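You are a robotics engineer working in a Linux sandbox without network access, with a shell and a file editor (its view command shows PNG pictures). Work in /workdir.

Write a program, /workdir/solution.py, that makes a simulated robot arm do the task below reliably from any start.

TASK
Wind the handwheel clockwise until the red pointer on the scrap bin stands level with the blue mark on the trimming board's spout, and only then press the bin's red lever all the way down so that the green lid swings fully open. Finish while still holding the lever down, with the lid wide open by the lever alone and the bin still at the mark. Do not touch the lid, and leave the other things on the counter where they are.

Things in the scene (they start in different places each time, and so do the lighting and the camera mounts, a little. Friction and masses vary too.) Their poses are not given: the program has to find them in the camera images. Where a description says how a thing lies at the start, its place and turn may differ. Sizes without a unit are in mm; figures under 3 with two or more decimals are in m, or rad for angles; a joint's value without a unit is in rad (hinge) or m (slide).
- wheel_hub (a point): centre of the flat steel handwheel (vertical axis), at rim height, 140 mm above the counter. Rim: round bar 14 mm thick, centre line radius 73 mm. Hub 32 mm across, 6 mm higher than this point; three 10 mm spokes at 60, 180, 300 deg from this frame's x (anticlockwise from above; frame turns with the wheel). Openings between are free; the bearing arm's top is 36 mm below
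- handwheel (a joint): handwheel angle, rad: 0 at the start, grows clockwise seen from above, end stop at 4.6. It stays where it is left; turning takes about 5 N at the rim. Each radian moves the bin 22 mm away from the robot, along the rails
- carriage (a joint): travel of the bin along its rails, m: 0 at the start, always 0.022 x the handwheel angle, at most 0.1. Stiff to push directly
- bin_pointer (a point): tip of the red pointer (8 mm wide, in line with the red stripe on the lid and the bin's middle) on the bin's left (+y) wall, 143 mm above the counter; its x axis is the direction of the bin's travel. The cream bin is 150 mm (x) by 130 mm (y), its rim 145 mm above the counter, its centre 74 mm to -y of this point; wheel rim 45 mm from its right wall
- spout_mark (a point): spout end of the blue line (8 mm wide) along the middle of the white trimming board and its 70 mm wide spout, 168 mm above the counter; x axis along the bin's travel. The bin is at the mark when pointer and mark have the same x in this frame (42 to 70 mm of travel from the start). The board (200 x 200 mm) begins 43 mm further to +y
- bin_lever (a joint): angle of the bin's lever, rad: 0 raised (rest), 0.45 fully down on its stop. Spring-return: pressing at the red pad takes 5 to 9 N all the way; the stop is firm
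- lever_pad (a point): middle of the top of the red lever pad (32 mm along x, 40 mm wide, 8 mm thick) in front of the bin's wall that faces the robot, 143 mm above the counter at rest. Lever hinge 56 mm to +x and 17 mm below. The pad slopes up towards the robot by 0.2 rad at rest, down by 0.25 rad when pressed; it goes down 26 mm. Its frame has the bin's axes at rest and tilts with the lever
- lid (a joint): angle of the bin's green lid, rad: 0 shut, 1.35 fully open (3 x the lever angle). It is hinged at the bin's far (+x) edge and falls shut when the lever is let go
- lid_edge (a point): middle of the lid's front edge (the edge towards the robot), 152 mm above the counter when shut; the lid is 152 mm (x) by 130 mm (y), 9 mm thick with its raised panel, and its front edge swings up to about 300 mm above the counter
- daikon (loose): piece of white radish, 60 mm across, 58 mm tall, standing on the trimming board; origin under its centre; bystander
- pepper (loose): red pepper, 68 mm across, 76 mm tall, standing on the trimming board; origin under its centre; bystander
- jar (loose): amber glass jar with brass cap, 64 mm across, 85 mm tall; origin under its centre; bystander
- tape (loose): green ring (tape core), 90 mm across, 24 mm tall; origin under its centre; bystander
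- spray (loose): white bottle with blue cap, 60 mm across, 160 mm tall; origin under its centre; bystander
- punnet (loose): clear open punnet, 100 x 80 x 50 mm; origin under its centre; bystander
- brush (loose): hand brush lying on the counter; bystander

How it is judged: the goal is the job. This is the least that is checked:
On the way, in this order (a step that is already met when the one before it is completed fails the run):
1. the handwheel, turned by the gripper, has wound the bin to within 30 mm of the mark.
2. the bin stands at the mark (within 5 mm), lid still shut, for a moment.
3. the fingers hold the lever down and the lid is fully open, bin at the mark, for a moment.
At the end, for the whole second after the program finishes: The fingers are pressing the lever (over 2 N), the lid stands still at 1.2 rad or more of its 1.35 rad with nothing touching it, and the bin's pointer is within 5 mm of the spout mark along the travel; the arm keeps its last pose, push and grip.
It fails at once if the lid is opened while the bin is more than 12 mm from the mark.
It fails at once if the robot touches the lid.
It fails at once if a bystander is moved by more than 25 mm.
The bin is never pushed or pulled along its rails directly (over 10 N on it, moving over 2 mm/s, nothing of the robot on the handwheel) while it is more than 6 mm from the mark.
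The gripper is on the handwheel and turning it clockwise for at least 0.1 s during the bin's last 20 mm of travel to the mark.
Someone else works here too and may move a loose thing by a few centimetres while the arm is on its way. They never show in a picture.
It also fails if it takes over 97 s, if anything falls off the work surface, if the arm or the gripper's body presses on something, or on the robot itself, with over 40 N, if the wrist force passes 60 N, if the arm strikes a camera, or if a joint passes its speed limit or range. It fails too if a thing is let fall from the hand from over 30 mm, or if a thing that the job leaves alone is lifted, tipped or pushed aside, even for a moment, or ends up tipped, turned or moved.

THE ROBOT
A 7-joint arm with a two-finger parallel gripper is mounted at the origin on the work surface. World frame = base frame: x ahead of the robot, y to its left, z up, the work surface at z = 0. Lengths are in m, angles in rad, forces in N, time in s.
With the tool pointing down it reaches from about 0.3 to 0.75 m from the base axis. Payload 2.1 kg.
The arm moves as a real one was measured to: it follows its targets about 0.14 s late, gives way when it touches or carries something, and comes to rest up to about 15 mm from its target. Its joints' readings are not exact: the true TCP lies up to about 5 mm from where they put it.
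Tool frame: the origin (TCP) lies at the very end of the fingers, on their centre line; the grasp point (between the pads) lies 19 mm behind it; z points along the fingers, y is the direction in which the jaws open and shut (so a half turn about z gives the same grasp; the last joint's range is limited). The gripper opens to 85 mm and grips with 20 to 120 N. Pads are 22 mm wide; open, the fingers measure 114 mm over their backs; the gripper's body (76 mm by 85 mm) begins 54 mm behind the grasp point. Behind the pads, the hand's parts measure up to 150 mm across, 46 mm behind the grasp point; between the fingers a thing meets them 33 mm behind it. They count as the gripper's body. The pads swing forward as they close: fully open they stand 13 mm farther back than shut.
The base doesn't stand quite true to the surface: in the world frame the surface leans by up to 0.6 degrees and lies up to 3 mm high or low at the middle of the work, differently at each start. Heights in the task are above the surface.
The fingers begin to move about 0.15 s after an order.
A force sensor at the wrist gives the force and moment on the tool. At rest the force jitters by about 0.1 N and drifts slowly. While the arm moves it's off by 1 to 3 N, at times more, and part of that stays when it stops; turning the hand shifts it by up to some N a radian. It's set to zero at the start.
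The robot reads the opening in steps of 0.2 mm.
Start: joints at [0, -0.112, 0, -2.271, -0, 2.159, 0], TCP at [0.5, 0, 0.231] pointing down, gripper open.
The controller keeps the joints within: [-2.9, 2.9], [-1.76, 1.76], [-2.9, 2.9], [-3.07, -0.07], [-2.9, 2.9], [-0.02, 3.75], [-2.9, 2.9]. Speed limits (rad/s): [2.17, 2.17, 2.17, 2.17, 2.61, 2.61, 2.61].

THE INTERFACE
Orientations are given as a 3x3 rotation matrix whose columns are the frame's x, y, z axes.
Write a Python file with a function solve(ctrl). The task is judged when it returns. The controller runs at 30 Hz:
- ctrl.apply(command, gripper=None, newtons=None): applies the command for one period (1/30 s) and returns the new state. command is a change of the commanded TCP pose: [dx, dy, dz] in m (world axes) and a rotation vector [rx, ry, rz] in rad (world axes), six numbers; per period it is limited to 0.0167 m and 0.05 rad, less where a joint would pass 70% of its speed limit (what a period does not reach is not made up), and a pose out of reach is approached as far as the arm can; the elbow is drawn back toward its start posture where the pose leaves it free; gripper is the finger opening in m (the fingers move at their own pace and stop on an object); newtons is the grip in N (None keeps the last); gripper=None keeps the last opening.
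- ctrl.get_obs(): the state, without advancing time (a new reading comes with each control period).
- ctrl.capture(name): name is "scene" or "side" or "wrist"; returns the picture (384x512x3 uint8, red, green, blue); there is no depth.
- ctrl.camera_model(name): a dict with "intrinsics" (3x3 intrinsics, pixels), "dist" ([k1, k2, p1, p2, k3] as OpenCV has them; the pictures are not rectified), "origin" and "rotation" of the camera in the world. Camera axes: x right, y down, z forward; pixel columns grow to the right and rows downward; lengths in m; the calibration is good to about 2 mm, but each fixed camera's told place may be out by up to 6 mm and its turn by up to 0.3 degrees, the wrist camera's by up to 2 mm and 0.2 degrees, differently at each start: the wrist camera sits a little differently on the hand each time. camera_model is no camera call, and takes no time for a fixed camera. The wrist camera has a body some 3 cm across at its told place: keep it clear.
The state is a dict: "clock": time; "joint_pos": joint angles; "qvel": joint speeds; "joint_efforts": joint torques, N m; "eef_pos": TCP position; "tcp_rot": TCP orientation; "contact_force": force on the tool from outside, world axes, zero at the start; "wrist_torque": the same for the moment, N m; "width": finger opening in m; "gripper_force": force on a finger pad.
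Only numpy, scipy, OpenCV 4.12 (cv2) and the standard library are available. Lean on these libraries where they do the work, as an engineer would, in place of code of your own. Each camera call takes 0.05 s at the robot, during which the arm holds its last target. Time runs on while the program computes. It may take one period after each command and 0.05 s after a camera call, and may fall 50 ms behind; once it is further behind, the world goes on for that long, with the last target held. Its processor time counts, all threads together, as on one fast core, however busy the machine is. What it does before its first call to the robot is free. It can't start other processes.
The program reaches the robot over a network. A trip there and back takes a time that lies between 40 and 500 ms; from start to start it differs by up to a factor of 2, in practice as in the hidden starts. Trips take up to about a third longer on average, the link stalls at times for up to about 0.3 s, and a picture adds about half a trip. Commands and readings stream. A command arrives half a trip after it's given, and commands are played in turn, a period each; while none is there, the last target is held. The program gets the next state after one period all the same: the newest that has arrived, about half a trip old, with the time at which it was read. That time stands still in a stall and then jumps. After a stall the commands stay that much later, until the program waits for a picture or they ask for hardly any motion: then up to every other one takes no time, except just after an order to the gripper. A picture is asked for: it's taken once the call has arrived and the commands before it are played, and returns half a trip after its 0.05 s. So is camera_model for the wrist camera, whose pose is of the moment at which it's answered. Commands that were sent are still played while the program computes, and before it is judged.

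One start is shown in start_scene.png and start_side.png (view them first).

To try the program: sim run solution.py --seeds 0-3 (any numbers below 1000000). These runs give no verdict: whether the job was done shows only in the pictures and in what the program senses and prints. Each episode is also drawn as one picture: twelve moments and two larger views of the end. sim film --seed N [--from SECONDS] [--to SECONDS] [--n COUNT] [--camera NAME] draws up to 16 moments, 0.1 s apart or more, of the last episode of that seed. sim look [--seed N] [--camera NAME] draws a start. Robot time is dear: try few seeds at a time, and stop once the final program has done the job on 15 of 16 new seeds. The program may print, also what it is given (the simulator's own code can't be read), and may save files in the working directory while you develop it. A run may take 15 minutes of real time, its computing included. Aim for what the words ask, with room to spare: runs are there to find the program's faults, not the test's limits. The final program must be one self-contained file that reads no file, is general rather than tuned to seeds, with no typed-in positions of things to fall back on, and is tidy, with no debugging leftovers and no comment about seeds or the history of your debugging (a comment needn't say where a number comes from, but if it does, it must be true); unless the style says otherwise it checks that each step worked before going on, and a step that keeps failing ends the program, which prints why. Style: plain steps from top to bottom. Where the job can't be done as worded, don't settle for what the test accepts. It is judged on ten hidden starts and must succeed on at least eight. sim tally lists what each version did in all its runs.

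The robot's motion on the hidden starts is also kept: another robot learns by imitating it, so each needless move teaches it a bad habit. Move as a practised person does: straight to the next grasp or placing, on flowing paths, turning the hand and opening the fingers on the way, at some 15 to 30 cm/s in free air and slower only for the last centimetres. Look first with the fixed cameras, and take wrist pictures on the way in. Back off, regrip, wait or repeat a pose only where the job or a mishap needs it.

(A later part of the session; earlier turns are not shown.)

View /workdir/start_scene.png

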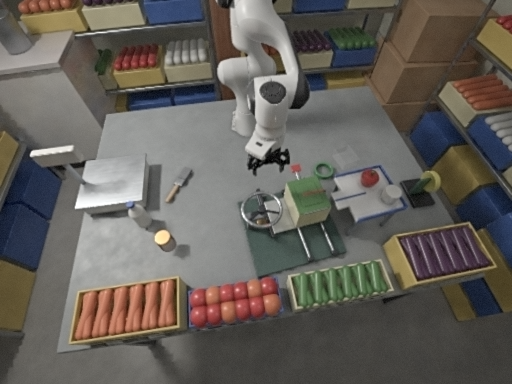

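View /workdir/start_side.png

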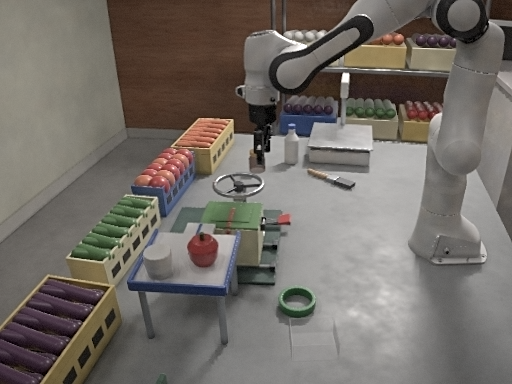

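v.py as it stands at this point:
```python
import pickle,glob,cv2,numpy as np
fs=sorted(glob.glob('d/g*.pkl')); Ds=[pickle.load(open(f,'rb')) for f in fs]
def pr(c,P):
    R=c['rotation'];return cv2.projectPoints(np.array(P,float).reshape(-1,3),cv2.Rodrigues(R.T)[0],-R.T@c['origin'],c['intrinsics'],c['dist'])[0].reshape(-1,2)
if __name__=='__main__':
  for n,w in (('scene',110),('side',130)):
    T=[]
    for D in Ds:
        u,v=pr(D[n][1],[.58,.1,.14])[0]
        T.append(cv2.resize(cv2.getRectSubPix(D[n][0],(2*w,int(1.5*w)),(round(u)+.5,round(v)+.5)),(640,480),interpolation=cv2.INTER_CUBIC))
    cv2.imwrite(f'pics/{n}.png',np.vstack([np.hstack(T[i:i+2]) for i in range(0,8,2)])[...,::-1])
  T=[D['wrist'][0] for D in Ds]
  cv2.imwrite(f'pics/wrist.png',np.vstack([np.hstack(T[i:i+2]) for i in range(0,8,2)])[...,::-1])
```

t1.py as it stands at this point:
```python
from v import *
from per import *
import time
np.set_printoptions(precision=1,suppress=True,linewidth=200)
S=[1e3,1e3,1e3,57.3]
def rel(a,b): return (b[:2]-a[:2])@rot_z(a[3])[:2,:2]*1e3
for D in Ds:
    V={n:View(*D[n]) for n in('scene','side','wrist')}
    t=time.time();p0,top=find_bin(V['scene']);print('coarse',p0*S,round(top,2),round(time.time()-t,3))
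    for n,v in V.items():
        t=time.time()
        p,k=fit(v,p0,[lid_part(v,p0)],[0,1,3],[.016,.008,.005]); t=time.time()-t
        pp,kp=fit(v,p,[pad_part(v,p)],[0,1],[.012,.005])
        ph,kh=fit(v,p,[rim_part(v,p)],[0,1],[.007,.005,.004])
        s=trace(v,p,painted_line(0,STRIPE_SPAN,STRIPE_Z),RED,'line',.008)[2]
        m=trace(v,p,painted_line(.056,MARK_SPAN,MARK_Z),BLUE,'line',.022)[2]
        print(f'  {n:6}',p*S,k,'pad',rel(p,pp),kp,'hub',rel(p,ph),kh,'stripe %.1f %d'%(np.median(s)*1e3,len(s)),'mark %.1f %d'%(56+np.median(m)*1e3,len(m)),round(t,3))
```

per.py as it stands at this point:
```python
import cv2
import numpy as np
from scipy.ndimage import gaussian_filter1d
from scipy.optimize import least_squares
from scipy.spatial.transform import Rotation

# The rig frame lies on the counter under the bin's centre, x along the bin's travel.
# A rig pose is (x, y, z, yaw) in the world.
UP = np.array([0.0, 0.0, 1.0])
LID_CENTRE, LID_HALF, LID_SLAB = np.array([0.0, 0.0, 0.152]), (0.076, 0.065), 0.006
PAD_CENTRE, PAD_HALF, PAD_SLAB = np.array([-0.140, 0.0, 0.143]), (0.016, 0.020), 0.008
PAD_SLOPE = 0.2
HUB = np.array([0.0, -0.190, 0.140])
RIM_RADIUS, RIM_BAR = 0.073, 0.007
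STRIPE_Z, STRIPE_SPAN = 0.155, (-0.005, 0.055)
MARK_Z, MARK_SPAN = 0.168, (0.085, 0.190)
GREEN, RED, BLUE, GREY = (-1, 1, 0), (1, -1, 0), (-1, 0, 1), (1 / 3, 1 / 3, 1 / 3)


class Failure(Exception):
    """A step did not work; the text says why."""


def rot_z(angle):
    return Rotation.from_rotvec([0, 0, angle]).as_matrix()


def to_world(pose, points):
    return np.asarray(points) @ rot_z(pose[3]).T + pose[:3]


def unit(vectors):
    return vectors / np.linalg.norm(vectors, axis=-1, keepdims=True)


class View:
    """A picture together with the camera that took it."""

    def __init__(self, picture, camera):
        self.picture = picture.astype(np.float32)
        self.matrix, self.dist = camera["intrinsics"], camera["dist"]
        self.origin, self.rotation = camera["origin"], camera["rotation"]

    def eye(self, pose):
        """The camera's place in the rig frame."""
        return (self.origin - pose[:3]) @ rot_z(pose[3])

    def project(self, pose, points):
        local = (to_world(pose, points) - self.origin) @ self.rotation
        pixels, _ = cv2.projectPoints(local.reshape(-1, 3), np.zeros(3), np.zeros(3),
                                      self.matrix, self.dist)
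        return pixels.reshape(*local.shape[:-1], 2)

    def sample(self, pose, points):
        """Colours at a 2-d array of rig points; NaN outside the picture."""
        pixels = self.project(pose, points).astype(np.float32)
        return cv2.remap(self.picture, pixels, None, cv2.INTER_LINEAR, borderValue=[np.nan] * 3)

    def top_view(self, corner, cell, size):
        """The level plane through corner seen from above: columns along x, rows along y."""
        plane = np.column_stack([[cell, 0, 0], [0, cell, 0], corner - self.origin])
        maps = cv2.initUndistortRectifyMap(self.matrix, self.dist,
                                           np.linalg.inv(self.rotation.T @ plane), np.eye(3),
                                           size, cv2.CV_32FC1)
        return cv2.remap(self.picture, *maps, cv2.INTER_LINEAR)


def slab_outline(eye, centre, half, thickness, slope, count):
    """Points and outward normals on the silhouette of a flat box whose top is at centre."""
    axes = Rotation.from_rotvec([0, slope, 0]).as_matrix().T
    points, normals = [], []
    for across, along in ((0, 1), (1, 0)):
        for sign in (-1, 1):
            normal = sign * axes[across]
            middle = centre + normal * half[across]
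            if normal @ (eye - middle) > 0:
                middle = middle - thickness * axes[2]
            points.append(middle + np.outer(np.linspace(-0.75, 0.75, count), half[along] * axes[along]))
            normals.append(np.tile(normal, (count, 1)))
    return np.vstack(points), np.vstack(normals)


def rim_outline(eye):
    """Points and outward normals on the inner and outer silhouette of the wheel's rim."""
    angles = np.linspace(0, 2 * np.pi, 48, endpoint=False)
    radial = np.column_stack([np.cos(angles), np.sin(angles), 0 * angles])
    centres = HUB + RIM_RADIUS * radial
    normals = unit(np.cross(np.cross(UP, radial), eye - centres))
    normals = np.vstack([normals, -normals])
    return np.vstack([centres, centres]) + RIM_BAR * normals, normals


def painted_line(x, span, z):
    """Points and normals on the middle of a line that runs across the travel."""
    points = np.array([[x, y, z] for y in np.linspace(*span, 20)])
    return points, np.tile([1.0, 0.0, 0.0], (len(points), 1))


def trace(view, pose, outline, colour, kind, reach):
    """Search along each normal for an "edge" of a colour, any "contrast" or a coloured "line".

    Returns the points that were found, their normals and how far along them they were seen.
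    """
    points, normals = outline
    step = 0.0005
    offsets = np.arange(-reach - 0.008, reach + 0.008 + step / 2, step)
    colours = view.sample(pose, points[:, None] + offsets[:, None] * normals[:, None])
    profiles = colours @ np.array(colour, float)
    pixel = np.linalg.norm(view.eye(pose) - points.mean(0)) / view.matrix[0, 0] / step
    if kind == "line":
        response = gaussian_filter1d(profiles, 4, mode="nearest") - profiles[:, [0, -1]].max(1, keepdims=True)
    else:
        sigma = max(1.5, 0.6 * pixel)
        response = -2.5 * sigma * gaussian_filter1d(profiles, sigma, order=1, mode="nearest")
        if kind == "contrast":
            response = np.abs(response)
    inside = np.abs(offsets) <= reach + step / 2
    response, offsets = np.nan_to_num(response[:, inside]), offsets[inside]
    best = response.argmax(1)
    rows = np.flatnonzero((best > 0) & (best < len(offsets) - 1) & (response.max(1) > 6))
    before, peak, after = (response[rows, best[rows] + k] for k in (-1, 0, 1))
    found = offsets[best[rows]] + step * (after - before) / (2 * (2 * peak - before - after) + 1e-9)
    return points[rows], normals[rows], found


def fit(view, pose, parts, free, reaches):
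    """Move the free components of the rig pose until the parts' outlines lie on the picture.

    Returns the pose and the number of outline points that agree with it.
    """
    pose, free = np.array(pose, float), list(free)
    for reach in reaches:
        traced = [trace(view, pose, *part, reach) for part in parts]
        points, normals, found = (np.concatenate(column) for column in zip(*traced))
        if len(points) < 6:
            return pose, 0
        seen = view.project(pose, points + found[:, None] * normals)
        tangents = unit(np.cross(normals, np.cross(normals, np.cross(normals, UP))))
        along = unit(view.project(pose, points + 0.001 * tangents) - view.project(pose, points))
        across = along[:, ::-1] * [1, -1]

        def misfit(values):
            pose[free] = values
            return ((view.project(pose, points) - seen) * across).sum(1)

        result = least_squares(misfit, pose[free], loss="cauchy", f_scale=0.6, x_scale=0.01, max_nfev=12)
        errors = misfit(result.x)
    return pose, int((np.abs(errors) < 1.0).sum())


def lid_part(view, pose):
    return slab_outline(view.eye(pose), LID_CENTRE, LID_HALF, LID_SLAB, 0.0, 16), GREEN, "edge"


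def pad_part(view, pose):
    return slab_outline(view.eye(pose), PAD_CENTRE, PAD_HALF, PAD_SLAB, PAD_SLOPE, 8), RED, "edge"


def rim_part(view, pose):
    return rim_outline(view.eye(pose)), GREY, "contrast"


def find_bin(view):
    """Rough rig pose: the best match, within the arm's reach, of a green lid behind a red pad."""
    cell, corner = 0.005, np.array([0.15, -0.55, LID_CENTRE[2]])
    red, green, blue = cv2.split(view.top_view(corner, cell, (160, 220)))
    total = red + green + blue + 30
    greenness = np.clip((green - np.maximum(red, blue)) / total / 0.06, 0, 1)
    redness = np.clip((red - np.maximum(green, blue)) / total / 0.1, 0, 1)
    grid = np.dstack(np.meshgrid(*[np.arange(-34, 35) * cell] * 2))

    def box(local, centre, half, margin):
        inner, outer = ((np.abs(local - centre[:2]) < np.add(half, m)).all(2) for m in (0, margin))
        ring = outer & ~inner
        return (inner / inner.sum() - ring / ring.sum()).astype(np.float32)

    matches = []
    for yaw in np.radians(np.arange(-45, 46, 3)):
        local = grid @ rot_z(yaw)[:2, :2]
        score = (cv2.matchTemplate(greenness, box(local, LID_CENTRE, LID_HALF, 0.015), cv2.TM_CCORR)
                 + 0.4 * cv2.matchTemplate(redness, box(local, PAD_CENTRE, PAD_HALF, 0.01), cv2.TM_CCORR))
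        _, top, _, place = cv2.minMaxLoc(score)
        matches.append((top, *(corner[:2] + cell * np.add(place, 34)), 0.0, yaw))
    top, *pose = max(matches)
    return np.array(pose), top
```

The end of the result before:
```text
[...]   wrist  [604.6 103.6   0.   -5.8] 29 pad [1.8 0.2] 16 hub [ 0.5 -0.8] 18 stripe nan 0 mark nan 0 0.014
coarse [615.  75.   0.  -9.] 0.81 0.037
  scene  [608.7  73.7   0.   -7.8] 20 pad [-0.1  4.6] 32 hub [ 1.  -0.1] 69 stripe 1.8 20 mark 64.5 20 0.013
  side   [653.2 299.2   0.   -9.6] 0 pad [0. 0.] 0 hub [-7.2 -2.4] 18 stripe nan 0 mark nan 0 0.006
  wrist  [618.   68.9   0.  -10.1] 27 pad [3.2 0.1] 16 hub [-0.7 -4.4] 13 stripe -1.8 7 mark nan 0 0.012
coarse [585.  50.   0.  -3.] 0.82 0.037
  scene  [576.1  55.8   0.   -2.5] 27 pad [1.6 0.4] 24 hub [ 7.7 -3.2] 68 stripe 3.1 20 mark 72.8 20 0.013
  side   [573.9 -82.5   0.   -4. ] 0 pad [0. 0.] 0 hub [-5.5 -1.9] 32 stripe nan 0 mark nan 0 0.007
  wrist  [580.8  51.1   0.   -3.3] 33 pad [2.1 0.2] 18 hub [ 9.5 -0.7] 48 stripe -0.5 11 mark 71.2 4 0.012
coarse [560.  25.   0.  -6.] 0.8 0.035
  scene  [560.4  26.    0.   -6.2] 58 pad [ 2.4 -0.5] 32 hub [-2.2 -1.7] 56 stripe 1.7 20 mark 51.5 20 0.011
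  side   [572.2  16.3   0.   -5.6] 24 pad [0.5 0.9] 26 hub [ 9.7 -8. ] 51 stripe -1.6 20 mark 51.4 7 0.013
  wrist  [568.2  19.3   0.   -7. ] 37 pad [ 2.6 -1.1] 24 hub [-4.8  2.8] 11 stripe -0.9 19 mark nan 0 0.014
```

```bash
cd /workdir; cat > t2.py <<'E'
from v import *
from per import *
def draw(v,p,parts,reach,s=3,crop=None):
    im=cv2.resize(v.picture.astype('u1'),None,fx=s,fy=s,interpolation=cv2.INTER_CUBIC)
    for part in parts:
        for u in v.project(p,part[0][0]): cv2.circle(im,tuple(np.int32((u+.5)*s)),2,(0,0,255),-1)
        P,N,f=trace(v,p,*part,reach)
        if len(P):
          for u in v.project(p,P+f[:,None]*N): cv2.circle(im,tuple(np.int32((u+.5)*s)),1,(255,255,0),-1)
    return im
if __name__=='__main__':
  T=[]
  for D in Ds[2:4]:
    V={n:View(*D[n]) for n in('scene','side','wrist')}
    p0,top=find_bin(V['scene']);R=[]
    for n,v in V.items():
        p,k=fit(v,p0,[lid_part(v,p0)],[0,1,3],[.016,.008,.005])
        s={'scene':8,'side':6,'wrist':2}[n]
        im=draw(v,p,[lid_part(v,p),pad_part(v,p),rim_part(v,p)],.007,s)
        c=(v.project(p,[[-.03,-.09,.14]])[0]*s).astype(int)
        R.append(cv2.getRectSubPix(im,(900,640),(float(c[0]),float(c[1]))))
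    T.append(np.vstack(R))
  cv2.imwrite('pics/o.png',np.hstack(T)[...,::-1])
E
python3 t2.py
```

View /workdir/pics/o.png

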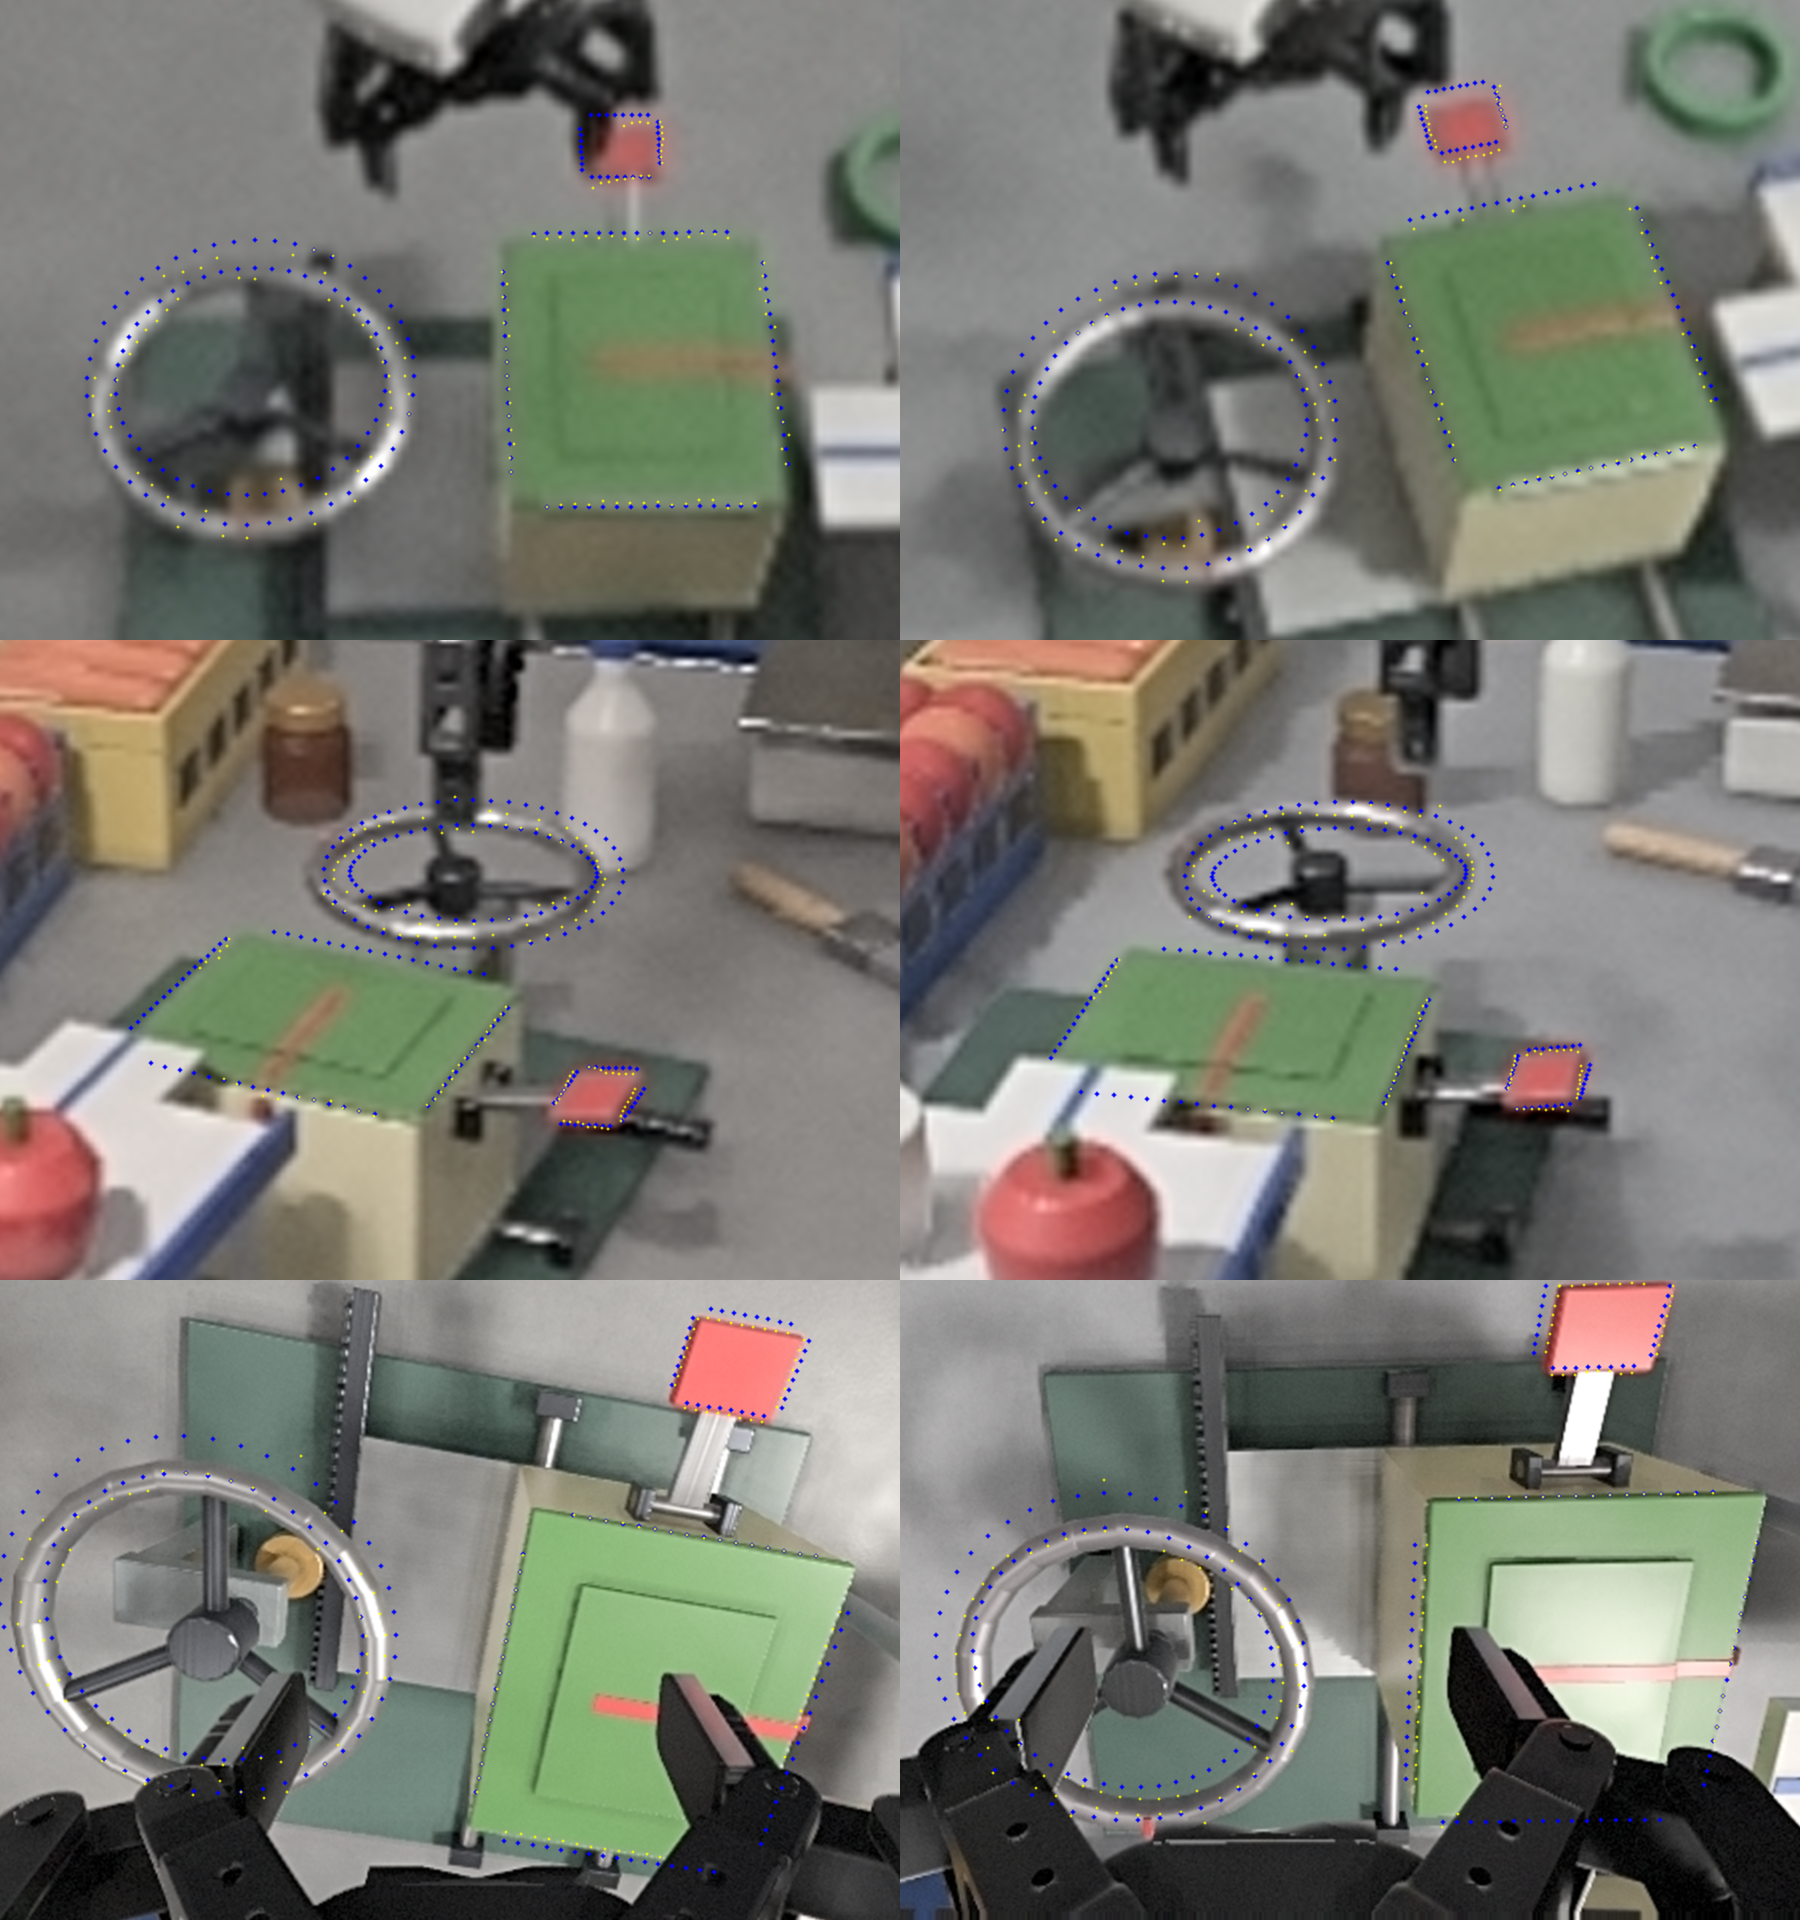

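```bash
cd /workdir; sed -i 's/HUB = np.array(\[0.0, /HUB = np.array([0.010, /; s/unit(np.cross(normals, np.cross(normals, np.cross(normals, UP))))/unit(np.cross(normals, UP))/; s/LID_SLAB = np.array(\[0.0,/LID_SLAB = np.array([-0.001,/; s/-0.140, 0.0, 0.143/-0.139, 0.0, 0.143/' per.py
cat > t3.py <<'E'
from t2 import *
import warnings; warnings.simplefilter('ignore')
np.set_printoptions(precision=1,suppress=True,linewidth=200)
S=[1e3,1e3,1e3,57.3]
def rel(a,b): return (b[:2]-a[:2])@rot_z(a[3])[:2,:2]*1e3
T=[]
for D in Ds:
    V={n:View(*D[n]) for n in('scene','side','wrist')}
    p0,top=find_bin(V['scene']);v=V['wrist']
    p,k=fit(v,p0,[lid_part(v,p0),pad_part(v,p0)],[0,1,3],[.018,.010])
    p,k=fit(v,p,[lid_part(v,p),pad_part(v,p)],[0,1,2,3],[.008,.005])
    a=p.copy()
    p,k=fit(v,p,[lid_part(v,p),pad_part(v,p),rim_part(v,p)],[0,1,2,3],[.005,.004,.003])
    pp,kp=fit(v,p,[pad_part(v,p)],[0,1],[.005,.005])
    ph,kh=fit(v,p,[rim_part(v,p)],[0,1],[.003,.003])
    s=trace(v,p,painted_line(0,STRIPE_SPAN,STRIPE_Z),RED,'line',.008)[2]
    print(a*S,p*S,k,'pad',rel(p,pp),kp,'hub',rel(p,ph),kh,'stripe %.1f %d'%(np.median(s)*1e3,len(s)))
    for part in (lid_part(v,p),pad_part(v,p)):
        P,N,f=trace(v,p,*part,.004); print('    ',np.array([np.median(f[N@d>.9])*1e3 for d in([-1,0,0],[1,0,0],[0,-1,0],[0,1,0])]))
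    T.append(draw(v,p,[lid_part(v,p),pad_part(v,p),rim_part(v,p)],.003,2))
cv2.imwrite('pics/o.png',np.vstack([np.hstack(T[i:i+2]) for i in (0,2,4)])[...,::-1])
E
python3 t3.py
```

View /workdir/pics/o.png

```text
[572.5 -34.8  -2.  -11.5] [572.4 -35.   -1.8 -11.7] 75 pad [-0.2 -0.1] 24 hub [-1.1 -1.3] 15 stripe -0.6 20
     [-0.3 -0.2 -0.2  0.2]
     [ 0.  -1.2 -0.  -0.3]
[588.4 115.3  -6.3   9.6] [588.2 115.   -6.3   9.5] 73 pad [-0.4 -0. ] 16 hub [-0.2 -1.4] 23 stripe -0.5 16
     [-0.6  nan -0.3 -0.1]
     [ 0.2 -1.6 -1.6 -0.2]
[563.2  69.9  -5.6  -9.9] [563.2  69.7  -5.4 -10.5] 104 pad [-0.3  0.4] 24 hub [-0.3  0.1] 33 stripe -0.9 14
     [-0.6 -0.1 -0.2 -0.5]
     [ 0.  -0.5 -0.5 -1.4]
[566.1 129.2  -7.1   1.6] [565.7 127.8  -4.5   0.9] 103 pad [0.2 0.2] 21 hub [ 0.  -0.3] 58 stripe -2.1 20
     [ 0.1 -1.1 -0.8 -1.2]
     [-0.4 -0.5 -0.4 -1.9]
[608.3 104.9  -7.1  -5.6] [607.8 103.5  -5.9  -6.1] 78 pad [-0.2 -0.4] 16 hub [-0.1 -0.1] 38 stripe nan 0
     [-0.2  nan -1.1 -0.1]
     [ 0.  -1.5 -1.7 -0.5]
[621.   69.1  -4.6 -10. ] [619.4  68.6  -1.  -10.3] 79 pad [-0.7  0. ] 16 hub [-0.  -0.1] 41 stripe -2.4 7
     [-0.1  nan -0.1 -3.4]
     [-1.  -1.  -0.1 -2. ]
[582.2  51.   -2.3  -3.7] [581.9  50.4  -0.7  -3.8] 108 pad [-0.1  0.2] 20 hub [-0.  -0.2] 59 stripe -1.3 11
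     [-0.2 -1.9 -0.6 -0.4]
     [-0.2 -1.2 -0.9 -0.3]
[569.8  18.9  -2.5  -6.8] [569.7  18.5  -2.9  -7.1] 93 pad [-0.2 -0.3] 26 hub [-0.5 -0.2] 30 stripe -0.6 20
     [-0.4  0.7 -0.2  0.6]
     [-0.  -1.   0.2 -0.4]
```

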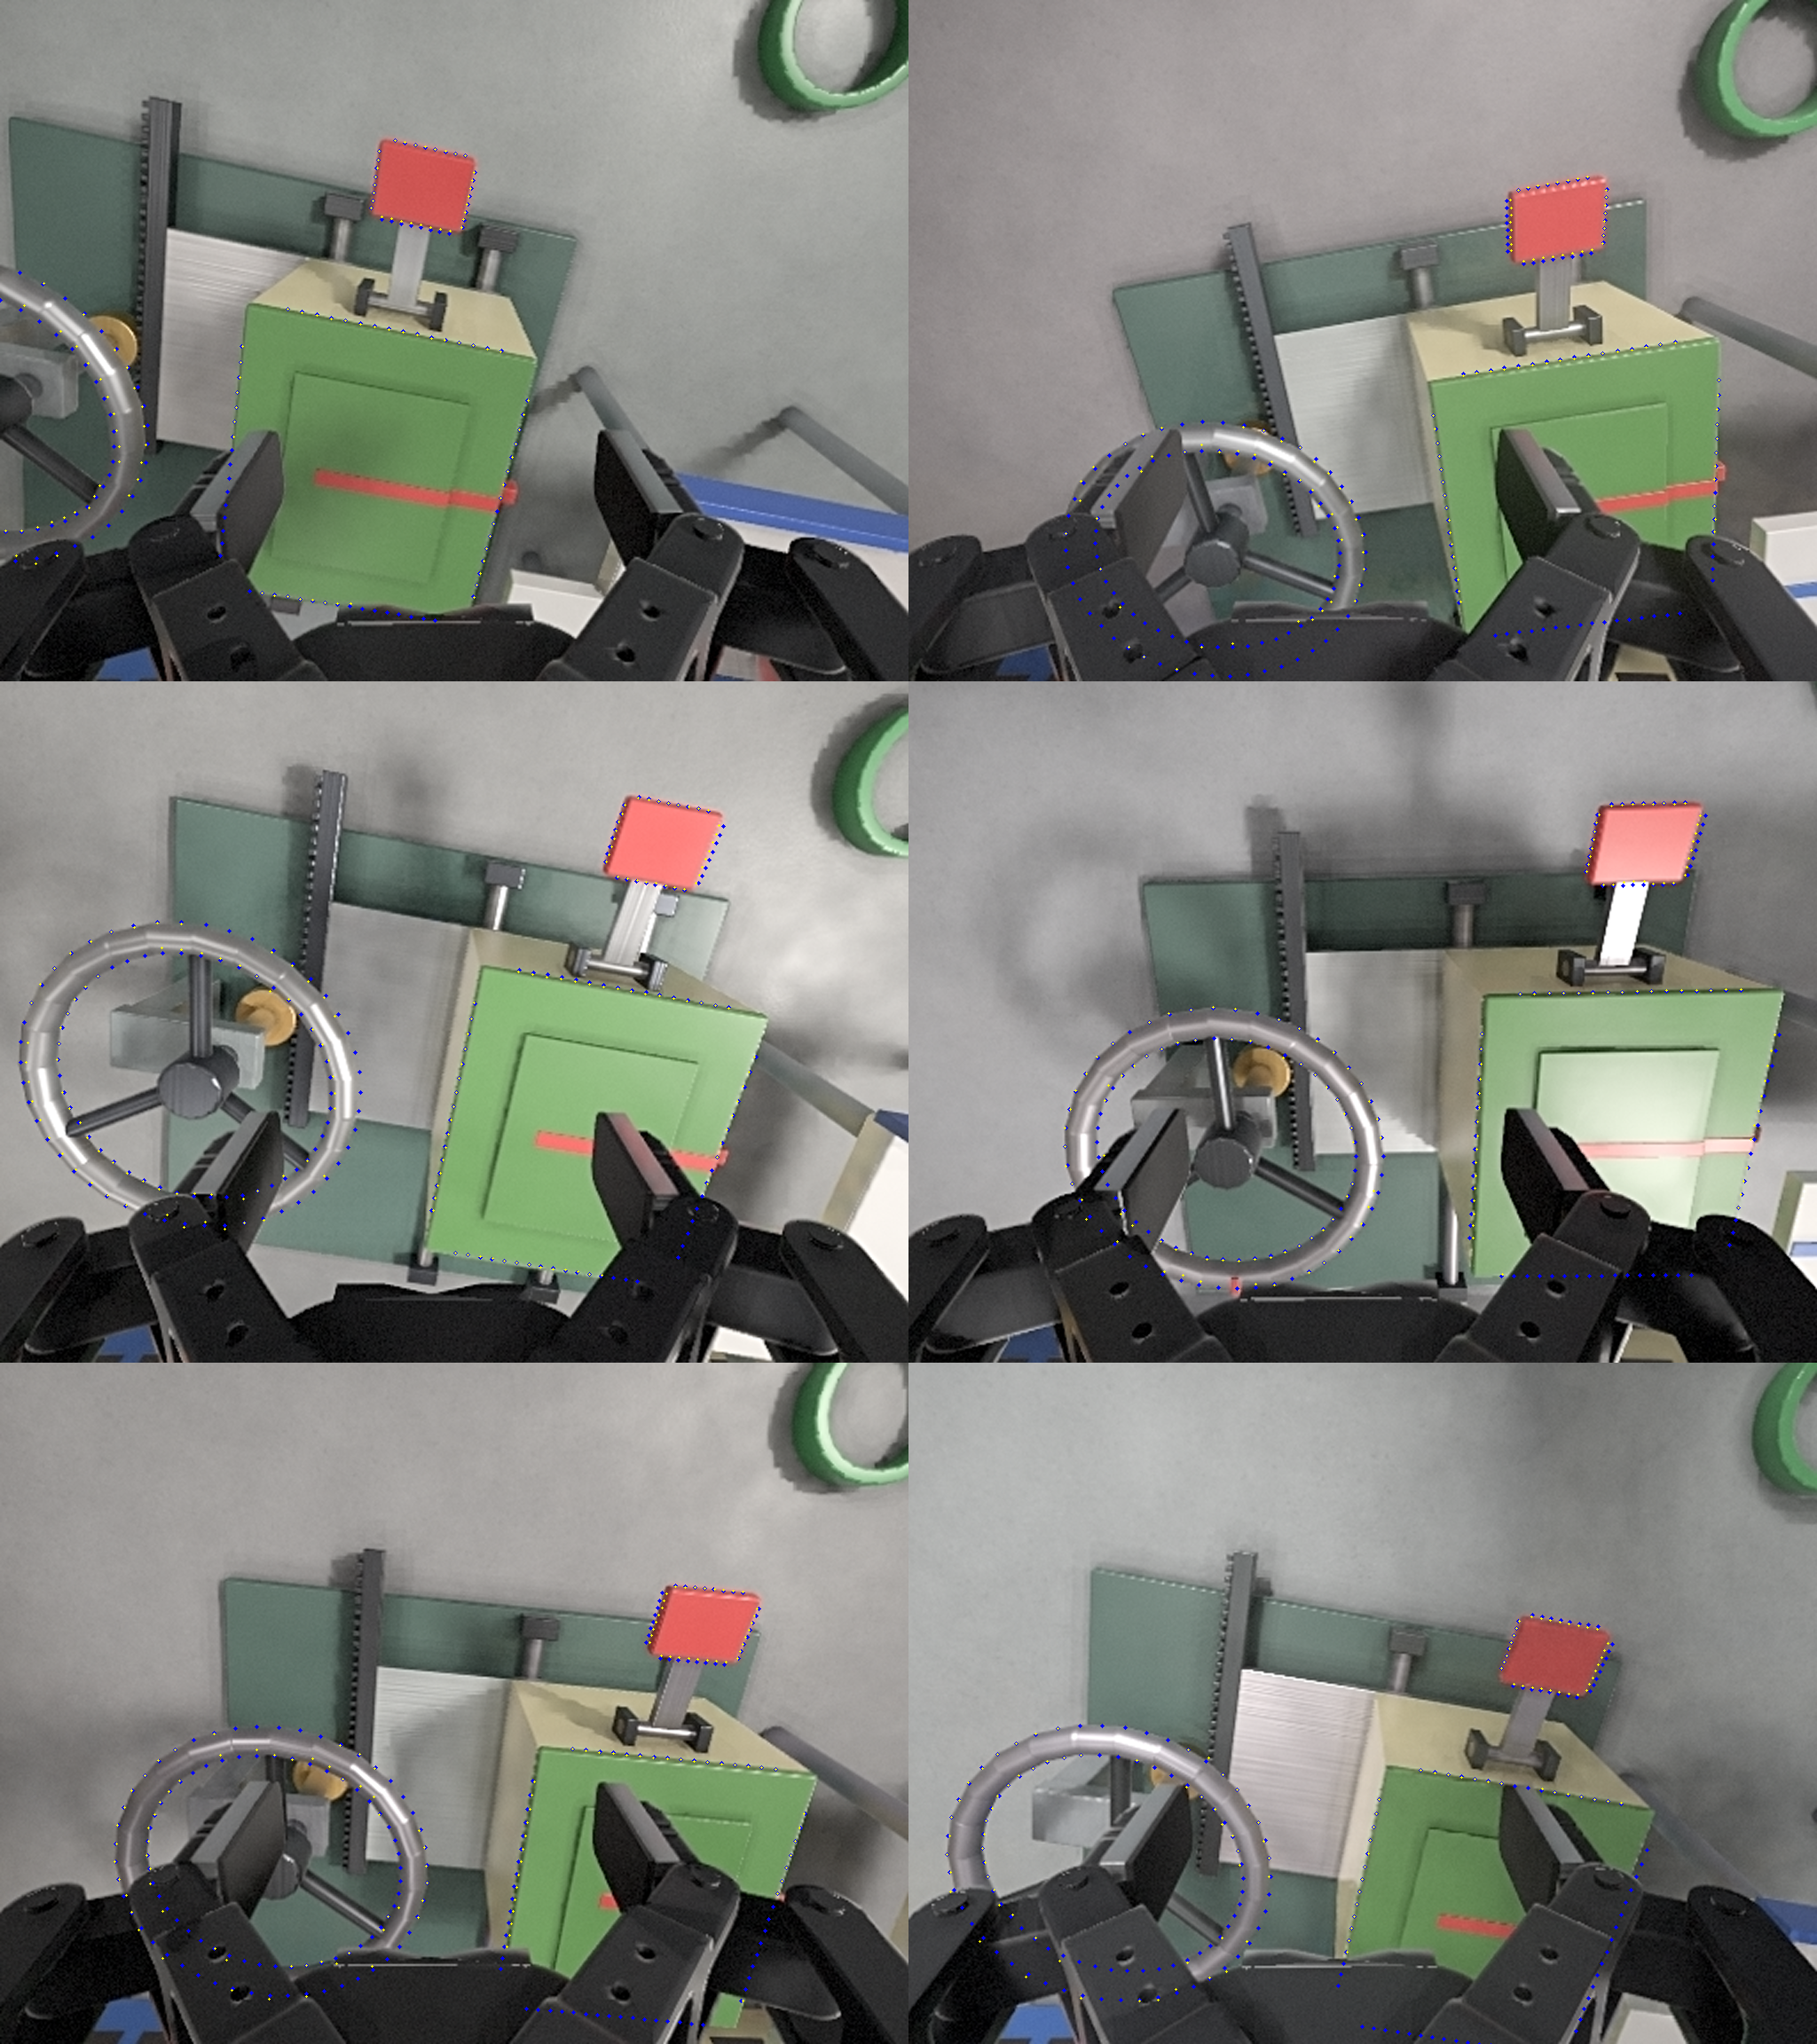

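```bash
cd /workdir; cat > t4.py <<'E'
from t2 import *
import per
import warnings; warnings.simplefilter('ignore')
np.set_printoptions(precision=1,suppress=True,linewidth=200)
S=[1e3,1e3,1e3,57.3]
for ls,ps,ins,lz in ((.006,.008,0,.152),(.006,.008,.0005,.151),(.003,.004,.0003,.151),(.006,.006,.0005,.152),(0,0,0,.151)):
  per.LID_SLAB=ls;per.PAD_SLAB=ps;per.LID_HALF=np.array([.076,.065])-ins;per.PAD_HALF=np.array([.016,.02])-ins;per.LID_CENTRE[2]=lz
  Z=[];K=[];Y=[];G=[]
  for D in Ds:
    V={n:View(*D[n]) for n in('scene','side','wrist')}
    p0,top=find_bin(V['scene']);v=V['wrist']
    p,k=fit(v,p0,[lid_part(v,p0),pad_part(v,p0)],[0,1,3],[.018,.010])
    p,k=fit(v,p,[lid_part(v,p),pad_part(v,p),rim_part(v,p)],[0,1,2,3],[.007,.005,.004,.003])
    Z.append(p[2]*1e3);K.append(k);Y.append(p[3]*57.3)
    g=[]
    for n in('scene','side'):
        v=V[n];q=p.copy();q[2]=0
        P,_,s=trace(v,q,painted_line(0,(0,.045),.154),RED,'line',.018)
        q[:3]=to_world(q,[np.median(s),0,0])
        P,_,s=trace(v,q,painted_line(0,(0,.045),.154),RED,'line',.006)
        Q,_,m=trace(v,q,painted_line(.056,(.09,.18),.168),BLUE,'line',.022)
        from scipy.stats import theilslopes
        sl=theilslopes(m,Q[:,1])[0]
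        g+=[56+1e3*(np.median(m)-np.median(s)),56+1e3*(np.median(m-sl*Q[:,1])-np.median(s-sl*P[:,1])),-sl*57.3,len(m),np.std(s)*1e3]
    G.append(g)
  print(ls,ps,ins,np.array(Z),K,sum(K),np.array(Y));print(np.array(G))
E
python3 t4.py
```

```text
0.006 0.008 0 [-1.8 -6.3 -5.4  1.6 -5.9 -1.  -0.7 -3. ] [75, 71, 100, 65, 79, 76, 110, 96] 672 [-11.7   9.5 -10.5   2.7  -6.  -10.3  -3.8  -7.1]
[[ 64.4  65.1   0.3  20.    0.3  61.9 102.9  31.1   5.    0.5]
 [ 49.   51.5   1.2  20.    0.2  49.3  50.4   0.6  20.    0.2]
 [ 55.5  59.    1.7  20.    0.4  57.6  62.5   2.9  14.    0.6]
 [ 45.7  43.9  -0.8  20.    0.5  46.4  47.1   0.5   9.    0.1]
 [ 40.4  43.3   1.3  20.    0.4  42.5  44.6   1.1  16.    0.5]
 [ 58.5  59.7   0.7  20.    0.2  56.5  60.    1.7  12.    0.4]
 [ 67.9  70.2   1.1  20.    0.3  69.3  72.1   1.6  14.    0.6]
 [ 48.8  51.2   1.2  20.    0.2  50.2  55.9   4.1   6.    0.6]]
0.006 0.008 0.0005 [ 0.4 -3.9 -4.4 -4.3 -5.  -1.8 -0.  -1.8] [86, 94, 104, 119, 99, 100, 134, 95] 831 [-11.7   9.4 -10.4   1.   -6.1 -10.3  -3.7  -7.1]
[[ 64.4  65.    0.4  20.    0.3  61.9 102.9  31.2   5.    0.5]
 [ 49.   51.5   1.2  20.    0.2  49.2  50.4   0.6  20.    0.2]
 [ 55.8  59.    1.5  20.    0.4  57.8  62.5   2.8  14.    0.5]
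 [ 42.   44.    0.9  20.    0.2  44.   46.3   1.6  13.    0.5]
 [ 40.2  43.2   1.4  20.    0.4  42.3  44.9   1.4  16.    0.5]
 [ 58.5  59.7   0.6  20.    0.2  56.5  59.8   1.6  12.    0.4]
 [ 68.   70.1   1.1  20.    0.3  69.3  72.    1.5  14.    0.6]
 [ 48.7  51.2   1.2  20.    0.2  50.   57.6   5.4   7.    0.6]]
0.003 0.004 0.0003 [ 0.1 -4.1 -4.3 -4.6 -4.9 -2.   0.  -2.1] [91, 99, 109, 126, 104, 102, 133, 98] 862 [-11.7   9.6 -10.2   1.3  -5.7 -10.1  -3.6  -7. ]
[[ 64.3  65.    0.3  20.    0.3  61.9 102.8  31.    5.    0.5]
 [ 49.3  51.6   1.1  20.    0.1  49.5  50.4   0.5  20.    0.2]
 [ 56.3  59.1   1.3  20.    0.3  58.2  62.6   2.6  14.    0.5]
 [ 42.7  44.    0.6  20.    0.3  44.4  46.8   1.6  12.    0.4]
 [ 41.   43.2   1.   20.    0.4  43.   44.8   1.   16.    0.4]
 [ 59.   59.8   0.4  20.    0.2  57.1  59.9   1.4  13.    0.3]
 [ 68.3  70.1   0.9  20.    0.2  69.6  72.    1.4  14.    0.6]
 [ 49.   51.2   1.1  20.    0.2  50.3  56.    4.1   6.    0.6]]
0.006 0.006 0.0005 [-0.3 -4.4 -5.  -4.8 -5.3 -1.9 -0.1 -1.7] [89, 99, 115, 126, 107, 100, 132, 98] 866 [-11.7   9.4 -10.3   1.2  -5.9 -10.2  -3.7  -7.1]
[[ 64.2  65.    0.4  20.    0.3  61.9 102.7  31.    5.    0.5]
 [ 49.   51.5   1.2  20.    0.1  49.2  50.5   0.7  20.    0.2]
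 [ 56.   59.1   1.5  20.    0.4  58.   62.6   2.7  14.    0.5]
 [ 42.4  44.    0.7  20.    0.2  44.2  46.7   1.7  12.    0.4]
 [ 40.6  43.2   1.2  20.    0.4  42.6  44.9   1.2  16.    0.5]
 [ 58.7  59.7   0.5  20.    0.2  56.9  59.9   1.5  13.    0.4]
 [ 68.1  70.1   1.   20.    0.2  69.4  72.1   1.5  14.    0.6]
 [ 48.8  51.2   1.2  20.    0.2  50.1  57.5   5.3   7.    0.6]]
0 0 0 [-0.8 -4.4 -4.6 -4.6 -5.1 -2.  -0.  -2.7] [83, 96, 110, 117, 104, 103, 127, 99] 839 [-11.6   9.7 -10.1   1.4  -5.6  -9.8  -3.4  -6.8]
[[ 64.5  65.    0.3  20.    0.3  61.9 103.2  31.4   5.    0.5]
 [ 49.5  51.6   1.   20.    0.1  49.8  50.4   0.4  20.    0.2]
 [ 56.5  59.1   1.2  20.    0.3  58.4  62.5   2.5  14.    0.5]
 [ 42.9  44.    0.5  20.    0.3  44.6  46.7   1.5  12.    0.4]
 [ 41.3  43.2   0.9  20.    0.4  43.2  44.8   0.8  16.    0.4]
 [ 59.4  59.7   0.1  20.    0.3  57.5  59.9   1.2  13.    0.3]
 [ 68.6  70.1   0.8  20.    0.2  69.8  71.9   1.2  14.    0.6]
 [ 49.2  51.1   1.   20.    0.2  50.5  56.3   4.2   6.    0.5]]
```

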